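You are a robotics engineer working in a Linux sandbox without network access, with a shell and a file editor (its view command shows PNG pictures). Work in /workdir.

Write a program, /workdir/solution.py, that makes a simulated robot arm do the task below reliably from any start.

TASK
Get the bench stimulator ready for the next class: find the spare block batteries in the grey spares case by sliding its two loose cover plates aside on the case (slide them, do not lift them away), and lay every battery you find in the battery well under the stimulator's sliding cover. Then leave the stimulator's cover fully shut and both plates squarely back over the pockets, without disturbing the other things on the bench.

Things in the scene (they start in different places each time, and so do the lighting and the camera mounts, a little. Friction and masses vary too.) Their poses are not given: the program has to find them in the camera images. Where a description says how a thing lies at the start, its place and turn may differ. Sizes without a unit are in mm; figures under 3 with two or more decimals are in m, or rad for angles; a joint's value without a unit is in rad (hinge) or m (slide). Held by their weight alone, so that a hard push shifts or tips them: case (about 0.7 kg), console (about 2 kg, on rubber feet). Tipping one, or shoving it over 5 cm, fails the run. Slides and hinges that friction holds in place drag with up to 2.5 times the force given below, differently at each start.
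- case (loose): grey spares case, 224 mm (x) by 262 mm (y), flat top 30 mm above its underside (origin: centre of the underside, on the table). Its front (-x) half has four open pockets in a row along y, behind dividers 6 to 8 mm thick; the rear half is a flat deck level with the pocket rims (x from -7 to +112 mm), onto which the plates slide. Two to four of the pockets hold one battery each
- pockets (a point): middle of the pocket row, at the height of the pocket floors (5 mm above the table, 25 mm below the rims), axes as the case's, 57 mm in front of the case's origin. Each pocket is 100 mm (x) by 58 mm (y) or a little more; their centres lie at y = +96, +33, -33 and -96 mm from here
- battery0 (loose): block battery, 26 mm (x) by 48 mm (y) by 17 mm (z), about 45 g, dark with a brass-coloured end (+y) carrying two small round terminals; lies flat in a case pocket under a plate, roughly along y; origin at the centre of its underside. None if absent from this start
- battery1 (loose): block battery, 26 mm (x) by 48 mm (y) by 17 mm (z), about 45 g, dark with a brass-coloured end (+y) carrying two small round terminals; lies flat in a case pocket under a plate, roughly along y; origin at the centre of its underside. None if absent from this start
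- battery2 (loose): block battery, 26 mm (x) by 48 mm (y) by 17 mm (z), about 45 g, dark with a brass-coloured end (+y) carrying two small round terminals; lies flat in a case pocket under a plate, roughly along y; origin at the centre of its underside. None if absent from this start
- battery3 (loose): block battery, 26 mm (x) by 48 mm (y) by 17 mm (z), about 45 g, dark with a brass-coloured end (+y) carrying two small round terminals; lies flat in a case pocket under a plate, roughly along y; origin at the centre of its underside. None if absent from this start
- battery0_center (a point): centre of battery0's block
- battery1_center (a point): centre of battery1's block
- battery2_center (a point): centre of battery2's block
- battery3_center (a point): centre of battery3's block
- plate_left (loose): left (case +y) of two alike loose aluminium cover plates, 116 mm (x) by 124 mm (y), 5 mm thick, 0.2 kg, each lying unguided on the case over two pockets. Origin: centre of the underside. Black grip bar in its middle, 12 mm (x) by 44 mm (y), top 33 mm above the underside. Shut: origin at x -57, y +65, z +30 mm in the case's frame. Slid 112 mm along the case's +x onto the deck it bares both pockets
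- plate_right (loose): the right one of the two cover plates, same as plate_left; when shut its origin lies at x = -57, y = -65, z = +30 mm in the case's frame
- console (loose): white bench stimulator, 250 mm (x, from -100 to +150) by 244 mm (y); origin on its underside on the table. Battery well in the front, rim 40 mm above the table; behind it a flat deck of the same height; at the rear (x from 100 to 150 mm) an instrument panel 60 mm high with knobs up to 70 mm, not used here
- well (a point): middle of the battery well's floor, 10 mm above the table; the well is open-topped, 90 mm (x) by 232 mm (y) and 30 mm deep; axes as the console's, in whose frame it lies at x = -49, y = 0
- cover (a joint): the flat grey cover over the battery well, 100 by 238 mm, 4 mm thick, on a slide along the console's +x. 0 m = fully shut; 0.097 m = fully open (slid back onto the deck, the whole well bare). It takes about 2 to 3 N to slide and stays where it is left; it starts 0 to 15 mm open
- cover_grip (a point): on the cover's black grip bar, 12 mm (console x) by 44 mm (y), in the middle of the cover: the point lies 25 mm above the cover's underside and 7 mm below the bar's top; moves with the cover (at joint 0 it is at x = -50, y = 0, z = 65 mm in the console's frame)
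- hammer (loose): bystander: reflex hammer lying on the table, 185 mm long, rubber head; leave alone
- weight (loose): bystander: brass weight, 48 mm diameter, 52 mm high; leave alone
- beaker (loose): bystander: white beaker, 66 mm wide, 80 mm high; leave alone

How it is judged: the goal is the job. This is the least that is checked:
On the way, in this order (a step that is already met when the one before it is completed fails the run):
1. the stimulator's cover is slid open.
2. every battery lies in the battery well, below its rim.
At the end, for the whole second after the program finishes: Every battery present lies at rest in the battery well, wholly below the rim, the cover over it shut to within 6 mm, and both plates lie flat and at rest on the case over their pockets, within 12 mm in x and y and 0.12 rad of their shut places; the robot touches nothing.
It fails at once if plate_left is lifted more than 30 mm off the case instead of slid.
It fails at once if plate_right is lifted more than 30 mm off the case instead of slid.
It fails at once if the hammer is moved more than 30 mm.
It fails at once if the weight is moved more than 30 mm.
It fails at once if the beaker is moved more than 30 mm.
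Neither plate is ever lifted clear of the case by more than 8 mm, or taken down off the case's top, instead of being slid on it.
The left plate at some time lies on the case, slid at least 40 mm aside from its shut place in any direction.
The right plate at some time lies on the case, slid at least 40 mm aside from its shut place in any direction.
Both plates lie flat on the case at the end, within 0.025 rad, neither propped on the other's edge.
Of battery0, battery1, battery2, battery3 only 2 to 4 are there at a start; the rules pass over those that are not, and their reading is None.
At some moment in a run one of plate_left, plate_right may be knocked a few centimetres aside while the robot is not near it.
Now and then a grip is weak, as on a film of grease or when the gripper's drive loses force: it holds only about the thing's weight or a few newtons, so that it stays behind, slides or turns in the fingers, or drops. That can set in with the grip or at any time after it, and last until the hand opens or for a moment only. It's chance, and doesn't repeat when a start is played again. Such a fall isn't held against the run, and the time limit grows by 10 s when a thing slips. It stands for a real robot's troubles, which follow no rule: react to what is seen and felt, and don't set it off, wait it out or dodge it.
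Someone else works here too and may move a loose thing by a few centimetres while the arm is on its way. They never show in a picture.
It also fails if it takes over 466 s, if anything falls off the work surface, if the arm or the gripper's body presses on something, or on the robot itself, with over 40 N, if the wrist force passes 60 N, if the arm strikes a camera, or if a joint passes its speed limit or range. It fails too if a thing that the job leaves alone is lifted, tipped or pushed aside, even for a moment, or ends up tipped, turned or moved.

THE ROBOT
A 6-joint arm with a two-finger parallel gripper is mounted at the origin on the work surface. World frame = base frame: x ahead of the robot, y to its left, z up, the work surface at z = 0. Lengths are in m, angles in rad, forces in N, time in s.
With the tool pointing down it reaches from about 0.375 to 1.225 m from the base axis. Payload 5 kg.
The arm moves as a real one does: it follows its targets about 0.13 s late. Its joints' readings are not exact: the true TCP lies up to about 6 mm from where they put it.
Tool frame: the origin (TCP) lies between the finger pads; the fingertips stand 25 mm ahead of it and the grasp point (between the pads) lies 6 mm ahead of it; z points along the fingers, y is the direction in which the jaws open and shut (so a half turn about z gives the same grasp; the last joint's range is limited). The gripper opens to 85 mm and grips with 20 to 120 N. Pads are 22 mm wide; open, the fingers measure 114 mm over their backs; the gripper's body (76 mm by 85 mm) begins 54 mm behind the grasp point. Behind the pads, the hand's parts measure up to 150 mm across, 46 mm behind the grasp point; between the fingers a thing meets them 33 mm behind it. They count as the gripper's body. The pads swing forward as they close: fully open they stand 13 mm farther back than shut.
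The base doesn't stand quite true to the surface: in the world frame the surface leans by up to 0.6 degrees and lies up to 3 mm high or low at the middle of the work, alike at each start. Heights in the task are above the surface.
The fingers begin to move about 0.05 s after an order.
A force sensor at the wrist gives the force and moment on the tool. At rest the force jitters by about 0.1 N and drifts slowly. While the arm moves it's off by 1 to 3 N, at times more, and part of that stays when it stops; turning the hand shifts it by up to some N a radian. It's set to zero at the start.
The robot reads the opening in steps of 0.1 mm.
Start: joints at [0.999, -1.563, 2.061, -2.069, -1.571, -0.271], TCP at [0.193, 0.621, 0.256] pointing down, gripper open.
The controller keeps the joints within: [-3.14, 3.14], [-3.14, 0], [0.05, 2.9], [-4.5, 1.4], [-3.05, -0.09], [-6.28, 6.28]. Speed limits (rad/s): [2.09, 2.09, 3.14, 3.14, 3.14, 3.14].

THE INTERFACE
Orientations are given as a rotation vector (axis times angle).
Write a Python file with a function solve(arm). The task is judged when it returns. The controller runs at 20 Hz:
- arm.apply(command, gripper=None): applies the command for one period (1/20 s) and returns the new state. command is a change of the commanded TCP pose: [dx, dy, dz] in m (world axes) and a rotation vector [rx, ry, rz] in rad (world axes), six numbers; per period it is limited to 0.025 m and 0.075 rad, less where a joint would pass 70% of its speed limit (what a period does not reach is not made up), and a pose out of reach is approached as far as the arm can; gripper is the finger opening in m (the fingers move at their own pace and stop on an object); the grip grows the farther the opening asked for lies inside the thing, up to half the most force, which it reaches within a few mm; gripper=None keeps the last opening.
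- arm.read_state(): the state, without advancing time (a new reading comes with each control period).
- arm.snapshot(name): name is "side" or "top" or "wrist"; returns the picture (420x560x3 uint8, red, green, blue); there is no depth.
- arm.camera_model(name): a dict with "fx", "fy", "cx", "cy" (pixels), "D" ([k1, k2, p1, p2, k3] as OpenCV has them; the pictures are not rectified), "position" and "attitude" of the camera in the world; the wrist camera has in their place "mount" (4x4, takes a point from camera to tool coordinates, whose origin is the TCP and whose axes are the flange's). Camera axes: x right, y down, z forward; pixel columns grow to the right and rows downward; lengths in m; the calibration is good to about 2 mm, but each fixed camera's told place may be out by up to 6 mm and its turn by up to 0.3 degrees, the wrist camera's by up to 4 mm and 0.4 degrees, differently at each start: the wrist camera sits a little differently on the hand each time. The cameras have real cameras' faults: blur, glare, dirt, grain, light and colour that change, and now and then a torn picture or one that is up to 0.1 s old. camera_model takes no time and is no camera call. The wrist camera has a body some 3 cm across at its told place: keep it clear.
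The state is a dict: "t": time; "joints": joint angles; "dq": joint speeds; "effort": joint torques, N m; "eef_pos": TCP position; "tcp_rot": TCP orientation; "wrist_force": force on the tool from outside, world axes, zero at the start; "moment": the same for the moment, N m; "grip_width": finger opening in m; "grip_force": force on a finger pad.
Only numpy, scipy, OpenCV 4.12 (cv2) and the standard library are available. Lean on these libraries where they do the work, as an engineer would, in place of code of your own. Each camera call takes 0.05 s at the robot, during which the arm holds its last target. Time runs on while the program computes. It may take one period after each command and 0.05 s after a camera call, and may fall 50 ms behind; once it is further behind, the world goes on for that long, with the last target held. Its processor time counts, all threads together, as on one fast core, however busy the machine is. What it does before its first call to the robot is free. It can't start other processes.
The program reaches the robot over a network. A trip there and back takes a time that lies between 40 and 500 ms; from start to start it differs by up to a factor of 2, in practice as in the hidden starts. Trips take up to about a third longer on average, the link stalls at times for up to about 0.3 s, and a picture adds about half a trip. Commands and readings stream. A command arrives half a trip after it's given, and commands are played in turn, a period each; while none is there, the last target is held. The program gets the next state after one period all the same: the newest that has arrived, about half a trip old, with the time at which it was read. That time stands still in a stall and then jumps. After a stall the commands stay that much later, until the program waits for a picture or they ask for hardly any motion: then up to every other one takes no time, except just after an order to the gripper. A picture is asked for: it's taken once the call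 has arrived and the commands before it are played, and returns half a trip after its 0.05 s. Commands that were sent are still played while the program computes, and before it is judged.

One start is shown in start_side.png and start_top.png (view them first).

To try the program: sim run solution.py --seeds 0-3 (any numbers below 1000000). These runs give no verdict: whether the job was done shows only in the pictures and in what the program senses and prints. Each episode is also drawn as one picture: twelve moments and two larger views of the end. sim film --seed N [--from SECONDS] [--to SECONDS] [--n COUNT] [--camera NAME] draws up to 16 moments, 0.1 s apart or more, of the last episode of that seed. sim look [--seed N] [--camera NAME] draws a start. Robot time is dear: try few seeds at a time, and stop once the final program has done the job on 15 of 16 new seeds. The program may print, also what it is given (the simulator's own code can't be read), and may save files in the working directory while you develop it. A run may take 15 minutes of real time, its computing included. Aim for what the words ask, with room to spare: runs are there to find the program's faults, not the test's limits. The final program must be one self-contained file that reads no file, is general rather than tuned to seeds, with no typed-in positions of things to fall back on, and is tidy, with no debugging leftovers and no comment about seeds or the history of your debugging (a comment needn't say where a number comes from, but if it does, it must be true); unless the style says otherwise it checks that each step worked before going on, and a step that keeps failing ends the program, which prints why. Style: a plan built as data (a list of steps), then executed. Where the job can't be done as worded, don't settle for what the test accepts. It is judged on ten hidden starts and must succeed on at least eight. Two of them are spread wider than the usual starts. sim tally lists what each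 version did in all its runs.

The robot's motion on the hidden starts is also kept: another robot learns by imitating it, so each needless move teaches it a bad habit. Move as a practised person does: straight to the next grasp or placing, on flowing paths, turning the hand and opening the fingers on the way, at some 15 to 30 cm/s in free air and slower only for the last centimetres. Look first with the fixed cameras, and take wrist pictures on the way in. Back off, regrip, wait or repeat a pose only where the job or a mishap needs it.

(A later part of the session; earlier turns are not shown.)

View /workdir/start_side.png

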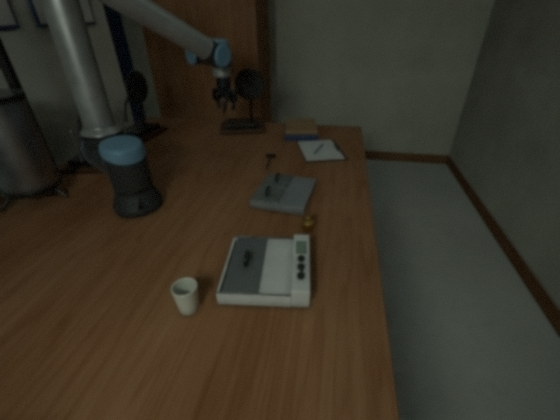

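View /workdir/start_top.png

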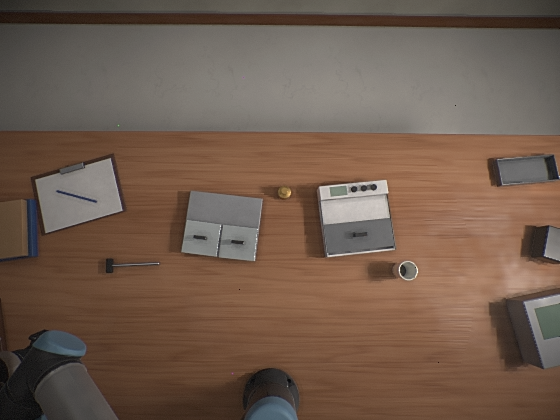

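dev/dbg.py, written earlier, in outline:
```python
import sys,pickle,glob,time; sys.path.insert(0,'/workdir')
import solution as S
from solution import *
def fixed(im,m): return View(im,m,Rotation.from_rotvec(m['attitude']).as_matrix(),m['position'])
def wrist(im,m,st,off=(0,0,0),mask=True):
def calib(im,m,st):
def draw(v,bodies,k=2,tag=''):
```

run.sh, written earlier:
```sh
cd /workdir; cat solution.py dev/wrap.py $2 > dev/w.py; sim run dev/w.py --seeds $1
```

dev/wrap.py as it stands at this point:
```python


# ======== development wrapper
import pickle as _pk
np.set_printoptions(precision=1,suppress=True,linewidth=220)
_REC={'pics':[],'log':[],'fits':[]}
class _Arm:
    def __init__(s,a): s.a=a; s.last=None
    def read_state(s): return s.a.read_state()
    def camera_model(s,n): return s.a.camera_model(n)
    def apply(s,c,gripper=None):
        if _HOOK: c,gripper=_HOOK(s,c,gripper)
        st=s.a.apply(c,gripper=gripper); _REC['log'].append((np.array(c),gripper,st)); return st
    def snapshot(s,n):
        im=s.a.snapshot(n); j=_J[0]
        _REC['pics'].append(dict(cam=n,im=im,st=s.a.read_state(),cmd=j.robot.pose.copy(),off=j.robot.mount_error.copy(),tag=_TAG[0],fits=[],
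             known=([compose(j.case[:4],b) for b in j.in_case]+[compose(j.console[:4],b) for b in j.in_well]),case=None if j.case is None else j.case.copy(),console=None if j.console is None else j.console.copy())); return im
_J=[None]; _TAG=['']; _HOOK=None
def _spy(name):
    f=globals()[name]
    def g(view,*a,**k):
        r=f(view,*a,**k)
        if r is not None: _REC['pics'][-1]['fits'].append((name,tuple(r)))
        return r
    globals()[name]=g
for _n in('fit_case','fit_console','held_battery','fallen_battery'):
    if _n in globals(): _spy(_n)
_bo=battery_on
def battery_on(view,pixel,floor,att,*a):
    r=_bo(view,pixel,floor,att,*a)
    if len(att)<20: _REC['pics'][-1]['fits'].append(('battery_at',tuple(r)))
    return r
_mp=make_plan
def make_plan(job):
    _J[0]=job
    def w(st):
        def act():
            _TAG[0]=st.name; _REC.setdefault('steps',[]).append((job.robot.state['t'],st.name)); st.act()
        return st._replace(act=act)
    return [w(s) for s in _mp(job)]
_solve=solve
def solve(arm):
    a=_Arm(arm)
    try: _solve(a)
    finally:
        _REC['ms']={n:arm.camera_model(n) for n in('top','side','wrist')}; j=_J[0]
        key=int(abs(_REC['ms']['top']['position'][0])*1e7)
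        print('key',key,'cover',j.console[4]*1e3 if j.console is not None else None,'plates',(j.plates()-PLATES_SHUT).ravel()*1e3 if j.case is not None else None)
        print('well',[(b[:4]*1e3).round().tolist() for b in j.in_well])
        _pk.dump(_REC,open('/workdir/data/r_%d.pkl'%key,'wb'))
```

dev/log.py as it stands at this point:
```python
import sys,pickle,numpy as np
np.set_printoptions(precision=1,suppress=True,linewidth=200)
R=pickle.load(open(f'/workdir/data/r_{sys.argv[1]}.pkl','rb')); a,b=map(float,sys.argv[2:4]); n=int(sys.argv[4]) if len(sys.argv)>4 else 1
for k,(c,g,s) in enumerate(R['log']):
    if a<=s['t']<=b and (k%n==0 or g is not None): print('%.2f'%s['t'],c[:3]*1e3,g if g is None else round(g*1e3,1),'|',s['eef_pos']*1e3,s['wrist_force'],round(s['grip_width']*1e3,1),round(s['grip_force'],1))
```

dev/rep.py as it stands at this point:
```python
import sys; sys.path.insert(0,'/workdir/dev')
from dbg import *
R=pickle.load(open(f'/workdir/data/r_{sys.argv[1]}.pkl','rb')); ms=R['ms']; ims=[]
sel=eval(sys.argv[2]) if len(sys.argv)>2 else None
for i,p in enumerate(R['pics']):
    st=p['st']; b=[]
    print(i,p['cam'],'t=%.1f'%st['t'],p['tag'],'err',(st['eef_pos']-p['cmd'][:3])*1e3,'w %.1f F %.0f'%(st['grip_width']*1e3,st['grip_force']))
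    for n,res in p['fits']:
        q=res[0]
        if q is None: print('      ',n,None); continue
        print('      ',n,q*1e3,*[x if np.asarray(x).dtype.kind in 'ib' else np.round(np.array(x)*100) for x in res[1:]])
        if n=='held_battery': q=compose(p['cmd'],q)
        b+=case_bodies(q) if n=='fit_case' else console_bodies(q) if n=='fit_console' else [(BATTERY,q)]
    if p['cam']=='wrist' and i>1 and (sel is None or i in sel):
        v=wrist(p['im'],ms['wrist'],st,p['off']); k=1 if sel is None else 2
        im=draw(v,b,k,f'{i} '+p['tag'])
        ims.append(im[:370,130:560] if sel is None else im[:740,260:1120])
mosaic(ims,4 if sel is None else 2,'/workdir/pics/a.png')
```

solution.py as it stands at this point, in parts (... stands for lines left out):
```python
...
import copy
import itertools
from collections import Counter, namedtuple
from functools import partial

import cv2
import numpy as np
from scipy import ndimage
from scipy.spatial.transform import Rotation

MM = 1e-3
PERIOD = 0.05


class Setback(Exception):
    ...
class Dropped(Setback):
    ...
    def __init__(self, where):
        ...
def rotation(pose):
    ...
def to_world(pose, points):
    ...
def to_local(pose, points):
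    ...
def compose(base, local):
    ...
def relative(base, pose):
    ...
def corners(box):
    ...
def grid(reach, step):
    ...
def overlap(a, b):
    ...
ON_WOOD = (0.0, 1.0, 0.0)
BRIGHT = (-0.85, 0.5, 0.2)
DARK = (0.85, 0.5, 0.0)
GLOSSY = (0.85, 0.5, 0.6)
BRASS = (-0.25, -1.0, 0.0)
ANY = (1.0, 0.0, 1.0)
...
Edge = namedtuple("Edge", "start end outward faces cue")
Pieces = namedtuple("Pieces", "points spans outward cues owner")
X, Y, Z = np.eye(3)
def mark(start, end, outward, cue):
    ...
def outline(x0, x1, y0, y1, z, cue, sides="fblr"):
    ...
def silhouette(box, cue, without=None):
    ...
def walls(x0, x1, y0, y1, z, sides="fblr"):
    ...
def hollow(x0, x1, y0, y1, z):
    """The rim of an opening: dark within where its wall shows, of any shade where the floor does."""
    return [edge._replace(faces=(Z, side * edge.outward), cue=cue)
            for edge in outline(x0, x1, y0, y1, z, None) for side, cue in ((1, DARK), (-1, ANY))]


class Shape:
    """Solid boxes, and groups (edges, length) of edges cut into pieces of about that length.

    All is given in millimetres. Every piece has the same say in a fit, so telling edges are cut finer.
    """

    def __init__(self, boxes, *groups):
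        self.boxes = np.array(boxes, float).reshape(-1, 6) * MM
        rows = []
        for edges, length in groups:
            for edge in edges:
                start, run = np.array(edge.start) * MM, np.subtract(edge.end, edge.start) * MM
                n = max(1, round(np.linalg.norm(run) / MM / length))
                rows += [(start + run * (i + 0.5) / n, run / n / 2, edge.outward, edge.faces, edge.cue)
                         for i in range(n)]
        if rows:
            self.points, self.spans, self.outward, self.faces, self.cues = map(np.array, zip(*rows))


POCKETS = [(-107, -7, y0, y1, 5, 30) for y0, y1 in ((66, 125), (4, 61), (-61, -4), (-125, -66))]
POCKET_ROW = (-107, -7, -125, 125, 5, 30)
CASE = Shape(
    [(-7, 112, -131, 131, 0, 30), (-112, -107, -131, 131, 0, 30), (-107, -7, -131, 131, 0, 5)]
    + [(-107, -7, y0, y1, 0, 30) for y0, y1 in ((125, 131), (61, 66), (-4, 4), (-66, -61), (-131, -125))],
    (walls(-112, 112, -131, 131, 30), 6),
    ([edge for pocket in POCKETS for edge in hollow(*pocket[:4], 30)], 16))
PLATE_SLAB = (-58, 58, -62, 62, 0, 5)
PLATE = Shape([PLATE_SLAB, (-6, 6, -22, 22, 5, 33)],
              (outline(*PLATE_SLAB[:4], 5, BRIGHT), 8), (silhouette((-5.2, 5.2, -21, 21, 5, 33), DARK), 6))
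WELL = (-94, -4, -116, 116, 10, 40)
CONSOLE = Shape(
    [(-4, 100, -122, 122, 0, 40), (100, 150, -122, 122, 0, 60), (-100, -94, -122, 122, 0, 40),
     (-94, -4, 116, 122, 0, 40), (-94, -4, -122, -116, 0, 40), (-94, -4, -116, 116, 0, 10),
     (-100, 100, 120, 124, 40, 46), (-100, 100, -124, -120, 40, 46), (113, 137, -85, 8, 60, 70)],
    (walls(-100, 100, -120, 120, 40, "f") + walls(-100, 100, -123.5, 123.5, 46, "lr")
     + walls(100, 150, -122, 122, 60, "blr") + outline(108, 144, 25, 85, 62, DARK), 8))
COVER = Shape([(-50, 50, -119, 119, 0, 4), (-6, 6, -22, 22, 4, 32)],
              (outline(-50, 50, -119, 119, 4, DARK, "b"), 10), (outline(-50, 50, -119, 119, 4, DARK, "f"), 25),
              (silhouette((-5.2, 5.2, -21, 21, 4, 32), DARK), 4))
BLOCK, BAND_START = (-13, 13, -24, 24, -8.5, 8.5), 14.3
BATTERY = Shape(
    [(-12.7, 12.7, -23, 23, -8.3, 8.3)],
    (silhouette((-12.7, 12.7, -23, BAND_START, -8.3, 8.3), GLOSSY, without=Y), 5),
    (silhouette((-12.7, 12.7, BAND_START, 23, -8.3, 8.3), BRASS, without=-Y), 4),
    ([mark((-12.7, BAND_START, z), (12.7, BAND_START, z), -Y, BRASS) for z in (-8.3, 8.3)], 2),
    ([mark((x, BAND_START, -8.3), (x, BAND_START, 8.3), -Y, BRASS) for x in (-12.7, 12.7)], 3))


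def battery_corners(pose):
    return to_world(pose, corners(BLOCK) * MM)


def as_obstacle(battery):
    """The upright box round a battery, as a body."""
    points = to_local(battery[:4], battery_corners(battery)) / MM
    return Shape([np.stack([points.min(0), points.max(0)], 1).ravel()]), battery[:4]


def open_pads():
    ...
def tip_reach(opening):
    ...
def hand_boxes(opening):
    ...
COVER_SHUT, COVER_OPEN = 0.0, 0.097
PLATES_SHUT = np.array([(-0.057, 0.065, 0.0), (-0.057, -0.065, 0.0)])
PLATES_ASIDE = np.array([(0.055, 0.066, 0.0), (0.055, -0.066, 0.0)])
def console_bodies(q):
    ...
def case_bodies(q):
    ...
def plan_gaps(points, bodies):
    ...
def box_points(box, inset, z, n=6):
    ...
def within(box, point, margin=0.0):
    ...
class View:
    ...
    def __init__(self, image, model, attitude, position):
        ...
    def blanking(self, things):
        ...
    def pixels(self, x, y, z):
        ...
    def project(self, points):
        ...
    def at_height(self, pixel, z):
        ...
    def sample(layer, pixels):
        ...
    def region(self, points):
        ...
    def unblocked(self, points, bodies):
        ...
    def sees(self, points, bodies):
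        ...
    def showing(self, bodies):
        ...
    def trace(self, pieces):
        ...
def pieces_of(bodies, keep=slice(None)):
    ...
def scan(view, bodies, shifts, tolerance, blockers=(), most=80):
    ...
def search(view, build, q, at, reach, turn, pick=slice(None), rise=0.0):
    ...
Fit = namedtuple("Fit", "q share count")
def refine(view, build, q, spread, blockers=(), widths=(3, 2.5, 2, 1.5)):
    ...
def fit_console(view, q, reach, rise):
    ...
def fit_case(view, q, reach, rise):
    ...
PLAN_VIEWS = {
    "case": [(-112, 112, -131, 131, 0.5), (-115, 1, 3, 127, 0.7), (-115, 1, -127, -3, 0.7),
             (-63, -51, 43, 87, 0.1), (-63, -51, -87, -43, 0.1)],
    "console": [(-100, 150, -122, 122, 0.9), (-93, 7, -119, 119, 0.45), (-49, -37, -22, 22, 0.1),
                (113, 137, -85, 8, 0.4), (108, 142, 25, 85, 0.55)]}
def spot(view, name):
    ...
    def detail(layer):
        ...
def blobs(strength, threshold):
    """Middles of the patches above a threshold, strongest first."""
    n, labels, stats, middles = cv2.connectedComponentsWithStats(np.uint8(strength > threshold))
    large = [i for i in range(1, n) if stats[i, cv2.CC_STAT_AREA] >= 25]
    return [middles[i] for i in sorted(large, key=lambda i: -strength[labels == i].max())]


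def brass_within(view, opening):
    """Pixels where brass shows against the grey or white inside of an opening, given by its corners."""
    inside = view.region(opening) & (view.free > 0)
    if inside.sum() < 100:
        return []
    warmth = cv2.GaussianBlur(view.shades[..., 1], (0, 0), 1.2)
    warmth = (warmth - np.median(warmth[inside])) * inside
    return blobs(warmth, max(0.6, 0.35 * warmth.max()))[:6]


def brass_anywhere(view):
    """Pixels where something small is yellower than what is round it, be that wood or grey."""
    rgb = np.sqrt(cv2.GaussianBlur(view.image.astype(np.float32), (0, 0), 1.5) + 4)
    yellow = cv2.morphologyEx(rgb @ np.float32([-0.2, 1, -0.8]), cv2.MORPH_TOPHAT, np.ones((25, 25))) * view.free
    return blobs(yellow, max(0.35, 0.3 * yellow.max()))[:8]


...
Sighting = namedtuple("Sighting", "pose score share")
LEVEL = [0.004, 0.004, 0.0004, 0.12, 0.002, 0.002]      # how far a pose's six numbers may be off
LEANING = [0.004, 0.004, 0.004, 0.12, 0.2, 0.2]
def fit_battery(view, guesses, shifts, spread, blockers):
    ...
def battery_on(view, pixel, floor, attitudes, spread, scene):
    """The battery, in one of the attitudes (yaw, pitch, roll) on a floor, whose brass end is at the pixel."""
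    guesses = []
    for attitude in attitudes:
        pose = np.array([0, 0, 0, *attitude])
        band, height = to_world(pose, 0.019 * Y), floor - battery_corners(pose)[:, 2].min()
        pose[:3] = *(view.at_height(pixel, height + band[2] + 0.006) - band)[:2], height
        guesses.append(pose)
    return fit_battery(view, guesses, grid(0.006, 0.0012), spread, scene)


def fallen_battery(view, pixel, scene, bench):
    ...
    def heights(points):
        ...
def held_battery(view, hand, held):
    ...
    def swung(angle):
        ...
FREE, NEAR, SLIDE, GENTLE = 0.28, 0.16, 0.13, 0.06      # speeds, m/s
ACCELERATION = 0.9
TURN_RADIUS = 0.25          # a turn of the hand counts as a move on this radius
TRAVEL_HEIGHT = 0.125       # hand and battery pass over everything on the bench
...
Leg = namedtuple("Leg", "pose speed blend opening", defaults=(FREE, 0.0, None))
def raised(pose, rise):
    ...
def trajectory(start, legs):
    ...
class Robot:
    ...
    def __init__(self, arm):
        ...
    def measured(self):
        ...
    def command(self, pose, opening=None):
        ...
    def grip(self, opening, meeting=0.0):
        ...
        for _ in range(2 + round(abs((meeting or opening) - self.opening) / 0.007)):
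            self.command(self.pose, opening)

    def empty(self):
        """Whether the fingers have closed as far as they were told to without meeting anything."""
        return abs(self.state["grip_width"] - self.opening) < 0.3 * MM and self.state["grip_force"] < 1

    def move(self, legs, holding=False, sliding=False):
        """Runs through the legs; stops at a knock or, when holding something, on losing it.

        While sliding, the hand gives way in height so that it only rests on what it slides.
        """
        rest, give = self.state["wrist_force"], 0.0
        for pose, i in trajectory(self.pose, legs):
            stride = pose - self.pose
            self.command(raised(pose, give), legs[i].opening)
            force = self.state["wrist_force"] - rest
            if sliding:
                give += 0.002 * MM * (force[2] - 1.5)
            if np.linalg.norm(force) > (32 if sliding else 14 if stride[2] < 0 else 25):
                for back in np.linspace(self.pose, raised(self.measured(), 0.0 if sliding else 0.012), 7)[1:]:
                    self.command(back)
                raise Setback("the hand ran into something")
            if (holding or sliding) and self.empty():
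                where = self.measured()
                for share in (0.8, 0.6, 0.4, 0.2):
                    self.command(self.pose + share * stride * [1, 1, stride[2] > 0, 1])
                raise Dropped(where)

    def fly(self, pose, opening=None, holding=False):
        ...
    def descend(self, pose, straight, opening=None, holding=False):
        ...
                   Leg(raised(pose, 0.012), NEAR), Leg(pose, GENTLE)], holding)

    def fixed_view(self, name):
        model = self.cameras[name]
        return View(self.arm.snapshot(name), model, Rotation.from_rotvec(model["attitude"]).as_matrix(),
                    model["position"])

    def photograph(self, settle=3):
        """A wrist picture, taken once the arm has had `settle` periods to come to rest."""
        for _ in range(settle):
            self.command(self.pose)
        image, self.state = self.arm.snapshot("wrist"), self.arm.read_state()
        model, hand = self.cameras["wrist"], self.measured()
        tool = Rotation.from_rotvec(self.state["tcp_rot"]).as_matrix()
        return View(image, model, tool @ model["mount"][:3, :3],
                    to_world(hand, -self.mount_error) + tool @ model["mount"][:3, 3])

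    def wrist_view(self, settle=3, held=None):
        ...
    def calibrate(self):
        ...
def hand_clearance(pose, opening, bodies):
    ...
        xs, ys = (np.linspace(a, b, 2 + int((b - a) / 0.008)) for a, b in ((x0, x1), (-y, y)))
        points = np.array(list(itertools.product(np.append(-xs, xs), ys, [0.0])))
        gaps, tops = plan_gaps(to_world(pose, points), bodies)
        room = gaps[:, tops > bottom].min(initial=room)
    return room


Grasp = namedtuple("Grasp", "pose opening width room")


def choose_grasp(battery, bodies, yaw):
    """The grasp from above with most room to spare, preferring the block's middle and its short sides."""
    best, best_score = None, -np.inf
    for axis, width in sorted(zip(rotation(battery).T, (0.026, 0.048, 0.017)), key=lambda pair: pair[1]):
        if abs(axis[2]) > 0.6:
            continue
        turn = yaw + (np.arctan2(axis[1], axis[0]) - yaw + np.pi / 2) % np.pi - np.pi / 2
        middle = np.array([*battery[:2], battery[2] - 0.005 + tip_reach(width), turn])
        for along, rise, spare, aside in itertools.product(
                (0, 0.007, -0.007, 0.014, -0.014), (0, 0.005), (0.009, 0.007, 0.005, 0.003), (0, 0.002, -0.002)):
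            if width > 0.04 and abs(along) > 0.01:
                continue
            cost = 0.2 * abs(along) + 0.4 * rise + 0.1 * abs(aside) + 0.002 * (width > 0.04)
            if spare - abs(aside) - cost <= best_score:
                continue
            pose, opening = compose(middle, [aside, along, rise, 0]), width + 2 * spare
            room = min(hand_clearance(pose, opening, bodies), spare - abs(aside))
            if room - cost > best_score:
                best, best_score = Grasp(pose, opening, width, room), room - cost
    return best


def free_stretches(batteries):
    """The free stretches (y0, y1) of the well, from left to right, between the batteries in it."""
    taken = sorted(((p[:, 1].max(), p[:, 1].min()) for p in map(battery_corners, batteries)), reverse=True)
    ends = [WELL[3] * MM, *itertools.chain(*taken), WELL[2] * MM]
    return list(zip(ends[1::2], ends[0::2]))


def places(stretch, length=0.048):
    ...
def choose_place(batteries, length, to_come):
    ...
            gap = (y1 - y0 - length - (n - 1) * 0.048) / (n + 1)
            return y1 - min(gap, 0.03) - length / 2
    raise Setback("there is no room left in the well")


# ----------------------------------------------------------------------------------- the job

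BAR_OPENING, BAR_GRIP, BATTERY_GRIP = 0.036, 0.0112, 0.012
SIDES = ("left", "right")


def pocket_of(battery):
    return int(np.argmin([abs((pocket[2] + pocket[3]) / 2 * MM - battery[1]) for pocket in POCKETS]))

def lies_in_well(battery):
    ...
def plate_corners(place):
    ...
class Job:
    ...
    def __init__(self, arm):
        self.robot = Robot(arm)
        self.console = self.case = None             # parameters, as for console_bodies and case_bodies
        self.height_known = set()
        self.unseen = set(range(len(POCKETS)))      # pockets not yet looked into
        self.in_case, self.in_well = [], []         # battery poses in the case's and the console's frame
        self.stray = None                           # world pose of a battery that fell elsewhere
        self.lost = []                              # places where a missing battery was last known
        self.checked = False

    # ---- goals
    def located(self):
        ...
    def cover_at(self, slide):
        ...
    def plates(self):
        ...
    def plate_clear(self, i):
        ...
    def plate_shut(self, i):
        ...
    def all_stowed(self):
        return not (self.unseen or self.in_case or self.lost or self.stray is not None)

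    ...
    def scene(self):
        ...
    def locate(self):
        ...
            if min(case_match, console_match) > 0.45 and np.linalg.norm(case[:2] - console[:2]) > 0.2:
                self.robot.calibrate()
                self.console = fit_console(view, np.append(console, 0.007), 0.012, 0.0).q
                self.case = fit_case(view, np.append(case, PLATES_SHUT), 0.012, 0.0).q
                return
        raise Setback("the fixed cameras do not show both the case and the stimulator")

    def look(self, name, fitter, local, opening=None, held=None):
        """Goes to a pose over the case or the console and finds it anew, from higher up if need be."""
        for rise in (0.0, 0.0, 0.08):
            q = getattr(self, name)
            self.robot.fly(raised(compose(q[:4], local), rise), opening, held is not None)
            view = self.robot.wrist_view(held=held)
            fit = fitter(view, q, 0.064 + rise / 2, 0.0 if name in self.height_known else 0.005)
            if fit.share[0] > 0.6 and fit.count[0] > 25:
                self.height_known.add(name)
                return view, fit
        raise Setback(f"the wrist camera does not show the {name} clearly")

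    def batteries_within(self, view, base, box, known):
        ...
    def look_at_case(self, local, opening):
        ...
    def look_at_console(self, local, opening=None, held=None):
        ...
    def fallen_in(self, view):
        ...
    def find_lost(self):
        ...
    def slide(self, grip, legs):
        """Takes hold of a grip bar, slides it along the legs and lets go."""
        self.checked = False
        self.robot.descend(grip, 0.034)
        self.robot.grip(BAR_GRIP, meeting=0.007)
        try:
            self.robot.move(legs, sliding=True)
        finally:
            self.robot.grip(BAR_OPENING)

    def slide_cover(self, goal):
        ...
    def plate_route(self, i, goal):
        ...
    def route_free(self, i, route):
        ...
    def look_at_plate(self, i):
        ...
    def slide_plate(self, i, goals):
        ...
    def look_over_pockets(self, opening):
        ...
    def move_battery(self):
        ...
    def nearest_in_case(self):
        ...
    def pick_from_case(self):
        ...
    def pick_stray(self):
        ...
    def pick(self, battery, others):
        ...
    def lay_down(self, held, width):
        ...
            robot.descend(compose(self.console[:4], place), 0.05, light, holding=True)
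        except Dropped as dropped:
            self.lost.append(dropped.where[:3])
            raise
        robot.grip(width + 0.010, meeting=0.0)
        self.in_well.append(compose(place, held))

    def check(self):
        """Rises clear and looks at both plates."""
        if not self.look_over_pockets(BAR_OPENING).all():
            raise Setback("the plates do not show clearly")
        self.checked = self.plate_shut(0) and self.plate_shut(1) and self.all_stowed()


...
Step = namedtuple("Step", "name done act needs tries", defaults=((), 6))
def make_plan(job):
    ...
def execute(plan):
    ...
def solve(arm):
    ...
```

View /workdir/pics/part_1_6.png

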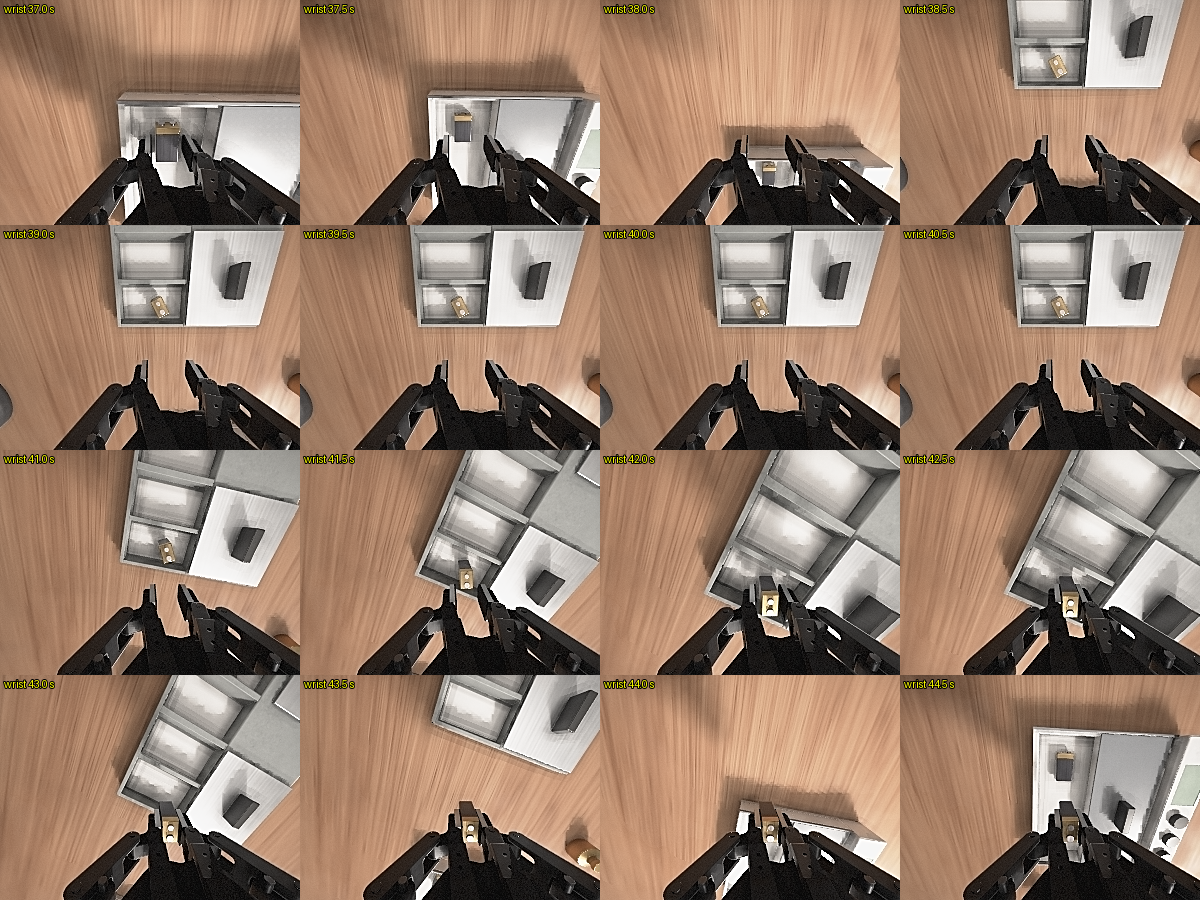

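```bash
cd /workdir; sim film --seed 6 --from 26.6 --to 30.5 --n 16 --camera wrist; python3 - <<'E'
import pickle,numpy as np,glob
np.set_printoptions(precision=1,suppress=True,linewidth=200)
for f in glob.glob('data/r_*')+glob.glob('data/old/r_*'):
    L=pickle.load(open(f,'rb'))['log']
    for k,(c,g,s) in enumerate(L):
        if g is not None and (abs(g-.012)<1e-5 or abs(g-.02)<1e-5):
            w=[l[2] for l in L[k:k+45]]; F=np.array([x['wrist_force']-w[0]['wrist_force'] for x in w])
            print(f[-11:],round(s['t'],1),F[np.linalg.norm(F,axis=1).argmax()],[round(x['grip_force']) for x in w[8::2]])
E
```

View /workdir/pics/part_2_6.png

```text
picture: /workdir/pics/part_2_6.png
4164695.pkl 25.7 [ 0.8 -0.2  7.3] [0, 0, 0, 61, 60, 60, 60, 60, 60, 60, 60, 60, 60, 60, 60, 60, 60, 60, 60]
4164695.pkl 48.2 [ 1.  -0.3  2.9] [0, 0, 0, 0, 60, 60, 60, 60, 60, 60, 60, 60, 60, 60, 60, 28, 9, 9, 9]
4164695.pkl 58.0 [ 1.8 -1.4  8.2] [0, 0, 0, 0, 59, 58, 58, 59, 59, 59, 59, 59, 59, 59, 59, 59, 59, 59, 59]
4164695.pkl 68.0 [ 0.4 -0.   4.3] [0, 0, 0, 0, 59, 59, 59, 59, 59, 59, 59, 59, 59, 58, 58, 58, 58, 58, 58]
4516222.pkl 23.7 [-1.2 -0.3  8.2] [0, 9, 59, 58, 59, 59, 59, 59, 59, 59, 59, 59, 59, 59, 59, 59, 59, 59, 59]
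4516222.pkl 31.2 [-0.6  0.7  8.3] [0, 0, 59, 59, 59, 59, 59, 59, 59, 59, 59, 59, 59, 59, 59, 59, 59, 59, 59]
4296242.pkl 22.9 [-0.2  1.2  8.1] [0, 0, 60, 60, 59, 59, 59, 59, 59, 59, 59, 59, 59, 59, 59, 59, 59, 59, 59]
4296242.pkl 33.9 [-1.8  3.3 12.6] [0, 0, 59, 60, 59, 24, 23, 23, 23, 23, 23, 23, 23, 23, 0, 0, 0, 0, 0]
4296242.pkl 62.5 [-0.4  0.5 11.2] [0, 0, 59, 59, 58, 58, 58, 58, 58, 58, 58, 58, 58, 58, 58, 58, 58, 58, 58]
4207229.pkl 24.5 [-2.5 -0.5 11.7] [0, 0, 0, 59, 60, 60, 9, 4, 0]
```

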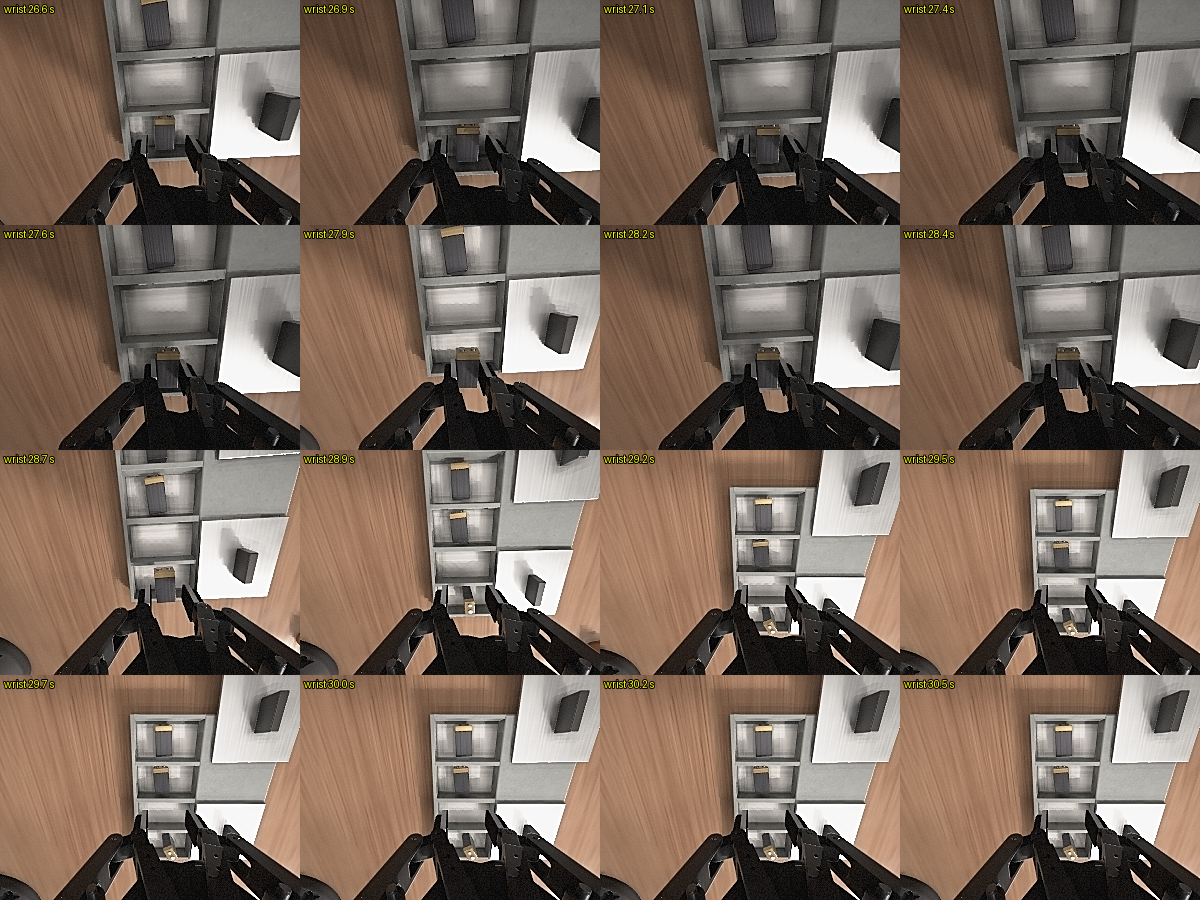

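```bash
cd /workdir; cat > dev/ed.py <<'E'
s=open('/workdir/solution.py').read()
def between(a,b,new):
    global s
    i=s.index(a); j=s.index(b,i) if b else len(s)
    s=s[:i]+new+s[j:]
def rep(a,b):
    global s
    assert a in s,a
    s=s.replace(a,b)
def save(): open('/workdir/solution.py','w').write(s)
E
python3 - <<'E'
import sys; sys.path.insert(0,'dev')
from ed import *
between("PLATE_SLAB =","WELL =",'''PLATE_SLAB, PLATE_BAR = (-58, 58, -62, 62, 0, 5), (-5.3, 5.3, -21, 21, 5, 33)      # bars: within their bevels
PLATE = Shape([PLATE_SLAB, PLATE_BAR], (outline(*PLATE_SLAB[:4], 5, BRIGHT), 8), (silhouette(PLATE_BAR, DARK), 6))
''')
between("COVER = Shape","BLOCK, BAND",'''COVER_SLAB, COVER_BAR = (-50, 50, -119, 119, 0, 4), (-5.3, 5.3, -21, 21, 4, 32)
COVER = Shape([COVER_SLAB, COVER_BAR], (outline(*COVER_SLAB[:4], 4, DARK, "b"), 10),
              (outline(*COVER_SLAB[:4], 4, DARK, "f"), 20), (silhouette(COVER_BAR, DARK), 4))
''')
between("def brass_within","def brass_anywhere",'''def brass_within(view, opening, lids):
    """Pixels where brass shows against the grey or white inside of an opening, where no lid is over it."""
    inside = view.region(opening) & (view.free > 0) & ~np.any([view.region(lid) for lid in lids], axis=0)
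    if inside.sum() < 100:
        return []
    warmth = cv2.GaussianBlur(view.shades[..., 1], (0, 0), 1.2)
    warmth = (warmth - np.median(warmth[inside])) * inside
    return blobs(warmth, max(0.6, 0.35 * warmth.max()))[:6]


''')
between("    def move(self","    def photograph",'''    def move(self, legs, holding=False, force_limit=np.inf, yielding=False):
        """Runs through the legs; stops at a knock or, when holding something, on losing it.

        A yielding hand gives way in height, so that it only rests on what it slides.
        """
        rest, give = self.state["wrist_force"], 0.0
        for pose, i in trajectory(self.pose, legs):
            stride = pose - self.pose
            self.command(raised(pose, give), legs[i].opening)
            force = self.state["wrist_force"] - rest
            if yielding:
                give += 0.002 * MM * (force[2] - 1.5)
            if np.linalg.norm(force) > force_limit:
                for back in np.linspace(self.pose, raised(self.measured(), 0.0 if yielding else 0.008), 6)[1:]:
                    self.command(back)
                raise Setback("the hand ran into something")
            if holding and self.empty():
                where = self.measured()
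                for share in (0.8, 0.6, 0.4, 0.2):
                    self.command(self.pose + share * stride * [1, 1, stride[2] > 0, 1])
                raise Dropped(where)

    def fly(self, pose, opening=None, holding=False):
        """Goes to a pose above the things, first rising clear of them."""
        legs = [Leg(pose, opening=opening)]
        rise = (pose[2] if holding else TRAVEL_HEIGHT) - self.pose[2]
        if self.pose[2] < TRAVEL_HEIGHT - 0.015:
            legs.insert(0, Leg(raised(self.pose, rise), NEAR if holding else FREE, min(0.05, 0.6 * rise)))
        self.move(legs, holding)

    def descend(self, pose, straight, opening=None, holding=False):
        """Goes down to a pose, the last `straight` metres of it vertically."""
        self.move([Leg(raised(pose, straight), NEAR, 0.4 * straight, opening),
                   Leg(raised(pose, 0.014), NEAR), Leg(pose, GENTLE)], holding, force_limit=12)

    def fixed_view(self, name):
        model = self.cameras[name]
        return View(self.arm.snapshot(name), model, Rotation.from_rotvec(model["attitude"]).as_matrix(),
                    model["position"])

''')
rep("def free_stretches",'''def choose_push(battery, bodies, yaw):
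    """Start and end pose for the shut fingers to tip an upright battery over towards the most room."""
    thin, top = rotation(battery)[:, 2], battery_corners(battery)[:, 2].max()
    turn = nearest_turn(thin, yaw)
    middle, options = np.array([*battery[:2], top - 0.009 + tip_reach(0.0), turn]), []
    for way in (1, -1):
        start, end = (compose(middle, [way * x, 0, 0, 0]) for x in (-0.028, 0.010))
        ahead = to_world(middle, box_points((12, 56, -13, 13), (0, 0), 0, 12) * [way, 1, 1])
        gaps, tops = plan_gaps(ahead, bodies)
        free = (gaps[:, tops > top - 0.04] > 0).all(1).reshape(12, 12).all(1)
        fits = min(hand_clearance(pose, 0.0, bodies) for pose in (start, end)) > MM
        options.append((fits, np.cumprod(free).sum(), start, end))
    fits, _, start, end = max(options, key=lambda option: option[:2])
    if not fits:
        raise Setback("there is no room to tip the upright battery over")
    return start, end


def free_stretches''')
rep('''Grasp = namedtuple''','''def nearest_turn(axis, yaw):
    """The hand's yaw nearest to `yaw` at which the jaws travel along the axis."""
    return yaw + (np.arctan2(axis[1], axis[0]) - yaw + np.pi / 2) % np.pi - np.pi / 2


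Grasp = namedtuple''')
rep('''        turn = yaw + (np.arctan2(axis[1], axis[0]) - yaw + np.pi / 2) % np.pi - np.pi / 2
        middle = np.array([*battery[:2], battery[2] - 0.005 + tip_reach(width), turn])''','''        middle = np.array([*battery[:2], battery[2] - 0.005 + tip_reach(width), nearest_turn(axis, yaw)])''')
rep("for axis, width in sorted(zip(rotation(battery).T, (0.026, 0.048, 0.017)), key=lambda pair: pair[1]):","for axis, width in zip(rotation(battery).T, BLOCK_SIZE):")
rep("BLOCK, BAND_START = (-13, 13, -24, 24, -8.5, 8.5), 14.3","BLOCK, BAND_START = (-13, 13, -24, 24, -8.5, 8.5), 14.3\nBLOCK_SIZE = np.ptp(corners(BLOCK), axis=0) * MM")
rep("BAR_OPENING, BAR_GRIP, BATTERY_GRIP = 0.036, 0.0112, 0.012","""BAR_WIDTH, BAR_OPENING, BATTERY_OPENING = 0.012, 0.036, 0.044
PLATE_GRIP, BATTERY_GRIP = 0.0112, 0.012
COVER_PLAY = 0.001          # the fingers only cage the cover's bar: a firm grip would lift and drag the console""")
rep('''        self.checked = False

    # ---- goals''','''        self.held = None                            # pose in the hand of the battery being carried
        self.checked = False

    # ---- goals''')
rep("        return not (self.unseen or self.in_case or self.lost or self.stray is not None)","        return (not (self.unseen or self.in_case or self.lost) and self.stray is None and self.held is None\n                and all(map(lies_in_well, self.in_well)))")
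between("    def look(self","    def check(",'''    def known(self, but=None):
        """World poses of the batteries in the case and in the well."""
        return ([compose(self.case[:4], b) for b in self.in_case if b is not but]
                + [compose(self.console[:4], b) for b in self.in_well if b is not but])

    def look(self, name, fitter, local, opening):
        """Goes to a pose over the case or the console and finds it anew, from higher up if need be."""
        for rise in (0.0, 0.0, 0.08):
            q = getattr(self, name)
            self.robot.fly(raised(compose(q[:4], local), rise), opening, self.held is not None)
            view = self.robot.wrist_view(held=self.held)
            fit = fitter(view, q, 0.064 + rise / 2, 0.0 if name in self.height_known else 0.005)
            if fit.share[0] > 0.6 and fit.count[0] > 25:
                self.height_known.add(name)
                return view, fit
        raise Setback(f"the wrist camera does not show the {name} clearly")

    def batteries_within(self, view, bodies, box, known):
        """Poses, in the frame of the first body, of the batteries that show in its open box."""
        base, found = bodies[0][1], []
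        lids = [to_world(pose, corners(shape.boxes[0])) for shape, pose in bodies[1:]]
        floor = base[2] + box[4] * MM
        for pixel in brass_within(view, to_world(base, box_points(box, (2, 2), box[5])), lids):
            attitudes = [(base[3] + yaw, 0, 0) for yaw in np.arange(-0.4, 0.41, 0.1)]
            for battery in known:
                if np.linalg.norm(view.project(band_of(compose(base, battery))) - pixel) < 15:
                    attitudes += [(base[3] + battery[3] + turn, 0, np.pi / 2 * (abs(battery[5]) > 1))
                                  for turn in (-0.1, 0, 0.1)]
            seen = battery_on(view, pixel, floor, attitudes, LEVEL, bodies)
            if seen.share < 0.58:
                other = fallen_battery(view, pixel, bodies + [as_obstacle(compose(base, b)) for b in found], base[2])
                seen = other if other.score > seen.score + 0.06 else seen
            pose = relative(base, seen.pose)
            if seen.share > 0.45 and seen.score > 0.2 and all(np.linalg.norm(pose[:3] - b[:3]) > 0.015 for b in found):
                found.append(pose)
        return found

    def look_at_case(self, local, opening):
        """Updates the case, the plates and the pockets that show; returns which plates showed."""
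        view, fit = self.look("case", fit_case, local, opening)
        shown = (fit.share[1:] > 0.6) & (fit.count[1:] > 20)
        self.case = np.append(fit.q[:4], np.where(shown[:, None], fit.q[4:].reshape(2, 3), self.plates()))
        bodies = case_bodies(self.case)
        found = self.batteries_within(view, bodies, POCKET_ROW, self.in_case)
        for k, pocket in enumerate(POCKETS):
            here = [b for b in found if pocket_of(b) == k]
            if here or view.sees(to_world(self.case[:4], box_points(pocket, (20, 6), 22)), bodies).mean() > 0.95:
                self.unseen.discard(k)
                self.in_case = [b for b in self.in_case if pocket_of(b) != k] + here
        return shown

    def look_at_console(self, local, opening):
        """Updates the console and the batteries that show in the well; returns the view and the fit."""
        view, fit = self.look("console", fit_console, local, opening)
        self.console[:4] = base = fit.q[:4]
        if self.in_well and self.cover_at(COVER_OPEN):
            found = self.batteries_within(view, console_bodies(self.console), WELL, self.in_well)
            gaps = np.array([[np.linalg.norm(a[:2] - b[:2]) for b in found] for a in self.in_well])
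            matches = dict(zip(*linear_sum_assignment(gaps)))
            expected, self.in_well = self.in_well, []
            for i, battery in enumerate(expected):
                shows = self.held is None and view.sees(battery_corners(compose(base, battery)), []).all()
                if i in matches and (shows or gaps[i, matches[i]] < 0.025):
                    self.in_well.append(found[matches[i]])
                elif shows:
                    self.lost.append(to_world(base, battery[:3]))
                else:
                    self.in_well.append(battery)
        return view, fit

    def look_at_plate(self, i):
        x, y, _ = self.plates()[i]
        for aside, height in ((-0.025, TRAVEL_HEIGHT), (-0.045, 0.19)):
            if self.look_at_case([x, y + aside, height, 0], BAR_OPENING)[i]:
                return
        raise Setback(f"the {SIDES[i]} plate does not show clearly")

    def look_over_pockets(self, opening):
        return self.look_at_case([-0.057, -0.058, 0.175, 0], opening)

    def fallen_in(self, view):
        """The pose of a battery in the picture that is none of those known, or None."""
        known = self.known()
        scene, best = self.scene() + [as_obstacle(b) for b in known], Sighting(None, 0.25, 0.0)
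        for pixel in brass_anywhere(view):
            if all(np.linalg.norm(pixel - view.project(band_of(b))) > 10 for b in known):
                seen = fallen_battery(view, pixel, scene, (self.case[2] + self.console[2]) / 2)
                if seen.share > 0.55 and seen.score > best.score:
                    best = seen
        return best.pose

    def find_lost(self):
        """Looks for a missing battery: where it was lost, then round about."""
        x, y = self.lost[0][:2]
        for dx, dy, z in ((0, -0.04, 0.18), (0, 0.08, 0.24), (0, -0.18, 0.24), (0.1, -0.06, 0.24), (-0.04, -0.06, 0.3)):
            self.robot.fly(np.array([x + dx, y + dy, z, self.case[3]]), BATTERY_OPENING)
            battery = self.fallen_in(self.robot.wrist_view())
            if battery is not None:
                break
        else:
            raise Setback("a battery that fell is nowhere to be seen")
        del self.lost[0]
        in_well = relative(self.console[:4], battery)
        room = sum(map(places, free_stretches(self.in_well + [in_well])))
        if lies_in_well(in_well) and room >= len(self.in_case) + len(self.lost):
            self.in_well.append(in_well)
        else:
            self.stray = battery

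    # ---- sliding

    def slide_cover(self, goal):
        """Slides the cover; before shutting it, looks from where the whole well shows."""
        robot, self.checked = self.robot, False
        aside, height = (-0.045, 0.150) if goal == COVER_SHUT else (-0.015, TRAVEL_HEIGHT)
        _, fit = self.look_at_console([self.console[4] - 0.050, aside, height, 0], BAR_OPENING)
        if goal == COVER_SHUT and not self.all_stowed():
            raise Setback("not every battery lies in the well")
        if fit.share[1] < 0.45:
            raise Setback("the cover does not show clearly")
        stop = goal - COVER_PLAY - (1.5 * MM if goal == COVER_SHUT else 0.0)
        grip = compose(self.console[:4], [fit.q[4] - 0.050, 0, 0.076, 0])
        end = compose(self.console[:4], [stop - 0.050, 0, 0.073, 0])
        short = end + (grip - end) * min(1, 0.008 / np.linalg.norm(grip - end))
        robot.descend(grip, 0.032)
        robot.grip(BAR_WIDTH + 2 * COVER_PLAY)
        try:
            robot.move([Leg(short, SLIDE), Leg(end, GENTLE)], force_limit=30)
        finally:
            robot.grip(BAR_OPENING)
        self.console[4] = goal
        self.console[4] = fit_console(robot.wrist_view(settle=0), self.console, 0.03, 0.0).q[4]
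        if not self.cover_at(goal):
            raise Setback(f"the cover stopped {self.console[4] / MM:.0f} mm open")

    def plate_route(self, i, goal):
        """A plate's places on its way: first square in its own lane, unless it nearly is, then along."""
        start = self.plates()[i]
        if (np.abs(start - goal)[1:] < [0.005, 0.05]).all():
            return [start, goal]
        return [start, np.array([start[0] + np.clip(goal[0] - start[0], -0.004, 0.004), *goal[1:]]), goal]

    def route_free(self, i, route):
        """Whether the plate can take the route without shoving the other one."""
        other, stations = plate_corners(self.plates()[1 - i]), [plate_corners(place) for place in route]
        touching = overlap(stations[0], other)
        return all(overlap(np.vstack(pair), other) < touching + 200 for pair in zip(stations, stations[1:]))

    def slide_plate(self, i, goals):
        robot, self.checked = self.robot, False
        self.look_at_plate(i)
        if goals is PLATES_SHUT and not self.all_stowed():
            raise Setback("a battery is still in the case")
        route = self.plate_route(i, goals[i])
        if not self.route_free(i, route):
            print(f"The {SIDES[1 - i]} plate is in the way and goes first.")
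            i = 1 - i
            self.look_at_plate(i)
            route = self.plate_route(i, goals[i])
            if not self.route_free(i, route):
                route = [route[0], np.array([route[0][0], *goals[i][1:]])]
        grip, *poses = (compose(self.case[:4], [x, y, 0.066, a]) for x, y, a in route)
        robot.descend(grip, 0.034)
        robot.grip(PLATE_GRIP, meeting=0.007)
        try:
            robot.move([Leg(pose, SLIDE, 0.012) for pose in poses], holding=True, force_limit=32, yielding=True)
        finally:
            robot.grip(BAR_OPENING)
        self.plates()[i] = route[-1]

    # ---- carrying

    def move_battery(self):
        """Takes one battery to the well, seeing first to any that fell or lies badly."""
        badly = [b for b in self.in_well if not lies_in_well(b)]
        if self.held is None:
            if self.stray is None and badly:
                self.stray = compose(self.console[:4], badly[0])
                self.in_well = [b for b in self.in_well if b is not badly[0]]
            if self.stray is not None:
                self.pick_stray()
            elif self.lost:
                self.find_lost()
            else:
                self.pick_from_case()
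        if self.held is not None:
            try:
                self.lay_down()
            except Dropped as dropped:
                self.held = None
                self.lost.append(dropped.where[:3])
                raise

    def nearest_in_case(self):
        if not (self.plate_clear(0) and self.plate_clear(1)):
            raise Setback("a plate lies over a pocket")
        hand = relative(self.case[:4], self.robot.pose)
        return min(self.in_case, key=lambda b: np.linalg.norm(b[:2] - hand[:2] - [0, 0.02]), default=None)

    def pick_from_case(self):
        if self.unseen:
            self.look_over_pockets(BATTERY_OPENING)
        expected = self.nearest_in_case()
        if expected is None:
            return
        self.look_at_case([expected[0], expected[1] - 0.020, TRAVEL_HEIGHT, 0], BATTERY_OPENING)
        battery = self.nearest_in_case()
        if battery is None or pocket_of(battery) != pocket_of(expected):
            raise Setback("the battery is not where it was")
        self.pick(compose(self.case[:4], battery), self.known(but=battery))
        self.in_case = [b for b in self.in_case if b is not battery]

    def pick_stray(self):
        over = choose_grasp(self.stray, self.scene(), self.case[3]).pose
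        over[2] = max(TRAVEL_HEIGHT + 0.005, over[2] + 0.07)
        self.robot.fly(compose(over, [0, -0.020, 0, 0]), BATTERY_OPENING)
        battery = self.fallen_in(self.robot.wrist_view())
        if battery is None:
            self.lost.append(self.stray[:3])
            self.stray = None
            raise Setback("the fallen battery is not where it was")
        self.stray = battery
        self.pick(battery, self.known())
        self.stray = None

    def pick(self, battery, others):
        """Grasps a battery, or tips it over if it stands on end."""
        robot, bodies = self.robot, self.scene() + [as_obstacle(b) for b in others]
        if abs(rotation(battery)[2, 1]) > 0.95:
            start, end = choose_push(battery, bodies, robot.pose[3])
            robot.descend(start, 0.025, 0.0)
            robot.move([Leg(end, SLIDE)], force_limit=12)
            self.lost.append(end[:3])
            return
        grasp = choose_grasp(battery, bodies, robot.pose[3])
        if grasp.room < 0.5 * MM:
            raise Setback("there is no room for the fingers beside the battery")
        robot.descend(grasp.pose, 0.045, grasp.opening)
        robot.grip(BATTERY_GRIP, meeting=grasp.width - 0.007)
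        self.held = relative(grasp.pose, battery) * [0, 1, 1, 1, 1, 1]

    def lay_down(self):
        """Carries the battery to the well and lays it beside those already there."""
        def place(drop):
            points = battery_corners(self.held)
            y = choose_place(self.in_well, np.ptp(points[:, 1]), 1 + len(self.in_case) + len(self.lost))
            return np.array([(WELL[0] + WELL[1]) / 2 * MM, y - self.held[1], WELL[4] * MM + drop - points[:, 2].min(), 0])

        robot = self.robot
        view, _ = self.look_at_console(place(0.087) - [0, 0.012, 0, 0], None)
        if robot.empty():
            raise Dropped(robot.pose)
        self.held, slipped = held_battery(view.whole, robot.measured(), self.held)
        goal = place(0.004 if slipped else 0.002)
        width = BLOCK_SIZE[np.abs(BLOCK_SIZE - robot.state["grip_width"]).argmin()]
        # With the grip eased, a battery that meets the floor early gives way between the pads.
        robot.descend(compose(self.console[:4], goal), 0.05, width - 0.8 * MM, holding=True)
        robot.grip(width + 0.010)
        self.in_well.append(compose(goal, self.held))
        self.held = None

''')
rep("def as_obstacle",'''def band_of(pose):
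    """The point at which the brass end of a battery seems to be when seen from above."""
    return to_world(pose, 0.019 * Y) + 0.006 * Z


def as_obstacle''')
rep('''        band, height = to_world(pose, 0.019 * Y), floor - battery_corners(pose)[:, 2].min()
        pose[:3] = *(view.at_height(pixel, height + band[2] + 0.006) - band)[:2], height''','''        band, height = band_of(pose), floor - battery_corners(pose)[:, 2].min()
        pose[:3] = view.at_height(pixel, height + band[2]) - band''')
rep("from scipy.spatial","from scipy.optimize import linear_sum_assignment\nfrom scipy.spatial")
save()
w=open('dev/wrap.py').read()
w=w.replace("        im=s.a.snapshot(n); j=_J[0]\n","        im=s.a.snapshot(n); j=_J[0]; _flush()\n")
w=w.replace("_J=[None];","""_F={'p':0,'l':0,'f':None}
def _flush():
    if _F['f'] is None:
        key=int(abs(_J[0].robot.cameras['top']['position'][0])*1e7); print('key',key)
        _F['f']=open('/workdir/data/r_%d.pkl'%key,'wb'); _pk.dump(_J[0].robot.cameras,_F['f'])
    _pk.dump((_REC['pics'][_F['p']:],_REC['log'][_F['l']:]),_F['f']); _F['f'].flush(); _F['p']=len(_REC['pics']); _F['l']=len(_REC['log'])
_J=[None];""")
w=w.replace("_REC['log'].append((np.array(c),gripper,st)); return st","_REC['log'].append((np.array(c),gripper,st))\n        if len(_REC['log'])-_F['l']>5: _flush()\n        return st")
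w=w[:w.index("        _REC['ms']=")]+"""        j=_J[0]; _flush()
        print('cover',round(j.console[4]*1e3,1),'plates',(j.plates()-PLATES_SHUT).ravel()*1e3,'well',[[int(x) for x in (b[:4]*1e3).round()] for b in j.in_well])
"""
w=w.replace("_TAG[0]=st.name;","_TAG[0]=st.name;").replace("if len(att)<20","if len(att)<30")
w+="""_print=print
def print(*a): _print('%.1f'%(_J[0].robot.state['t'] if _J[0] else 0),*a)
"""
open('dev/wrap.py','w').write(w)
open('dev/dbg.py','a').write('''
def load(key):
    f=open(key if '/' in str(key) else f'/workdir/data/r_{key}.pkl','rb'); R=pickle.load(f)
    if 'pics' in R: return R
    R={'ms':R,'pics':[],'log':[]}
    while True:
        try: p,l=pickle.load(f)
        except Exception: return R
        R['pics']+=p; R['log']+=l
''')
r=open('dev/rep.py').read().replace("pickle.load(open(f'/workdir/data/r_{sys.argv[1]}.pkl','rb'))","load(sys.argv[1])"); open('dev/rep.py','w').write(r)
r=open('dev/log.py').read().replace("pickle.load(open(f'/workdir/data/r_{sys.argv[1]}.pkl','rb'))","load(sys.argv[1])").replace("import sys,pickle,numpy as np","import sys; sys.path.insert(0,'/workdir/dev')\nfrom dbg import *"); open('dev/log.py','w').write(r)
E
cat > dev/touch.py <<'E'
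_ex=execute
def execute(plan):
    j=_J[0]; _ex(plan[:4]); r=j.robot
    j.look_over_pockets(.026)
    def touch(base,x,y,z,name):
        r.fly(compose(base,[x,y,.125,0]),.026); p=compose(base,[x,y,z+tip_reach(.026)+.003,0]); r.descend(p,.05)
        r.photograph(4); f0=r.state['wrist_force'][2]; out=[]
        for k in range(12):
            r.command(raised(p,-.0008*(k+1))); r.photograph(4); f=r.state['wrist_force'][2]-f0; out.append((round(3-.8*(k+1),1),round(float(f),1)))
            if f>4: break
        print(name,out[-3:])
    k=[k for k in range(4) if k not in map(pocket_of,j.in_case)]
    if k: touch(j.case[:4],-.057,(POCKETS[k[0]][2]+POCKETS[k[0]][3])/2e3,.005,'pocket')
    else: touch(j.case[:4],.02,-.066,.035,'plate')
    j.look_at_console([-.049,0,.125,0],.026); touch(j.console[:4],-.049,0,.010,'well'); r.fly(raised(r.pose,.1))
E
mv data/r_* data/old; bash dev/run.sh 7-8 dev/touch.py
```

```text
seed 7: ran (43.36 s, 1.1 s of it while the program computed)
  peaks (forces smoothed over 0.04 s; joint_speed as a share of its limit): {'wrist_N': 21.56, 'joint_speed': 0.24}; upsets: ['plate_left knocked at 32.7 s']
  printed:
    0.0 key 4164695
    30.6 plate [(0.6, 0.0), (-0.2, 0.0), (-1.0, 5.2)]
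    40.7 well [(1.4, -0.0), (0.6, -0.1), (-0.2, 19.2)]
    41.5 cover 94.3 plates [113.8   1.1   7.2 110.4  -1.1   8.3] well []
seed 8: ran (38.83 s, 1.07 s of it while the program computed)
  peaks (forces smoothed over 0.04 s; joint_speed as a share of its limit): {'wrist_N': 22.47, 'joint_speed': 0.4}; upsets: ['console was moved 16 mm at 4.7 s', 'plate_right knocked at 30.4 s']
  printed:
    0.0 key 4516222
    28.9 plate [(-0.2, -0.0), (-1.0, -0.0), (-1.8, 5.9)]
    36.3 well [(1.4, -0.3), (0.6, -0.2), (-0.2, 20.3)]
    37.1 cover 94.2 plates [115.    0.9  -3.9 112.5  -1.7  -4. ] well []
seed 7 drawn, picture: /workdir/pics/film_12_7.png
seed 8 drawn, picture: /workdir/pics/film_12_8.png
2 run
```

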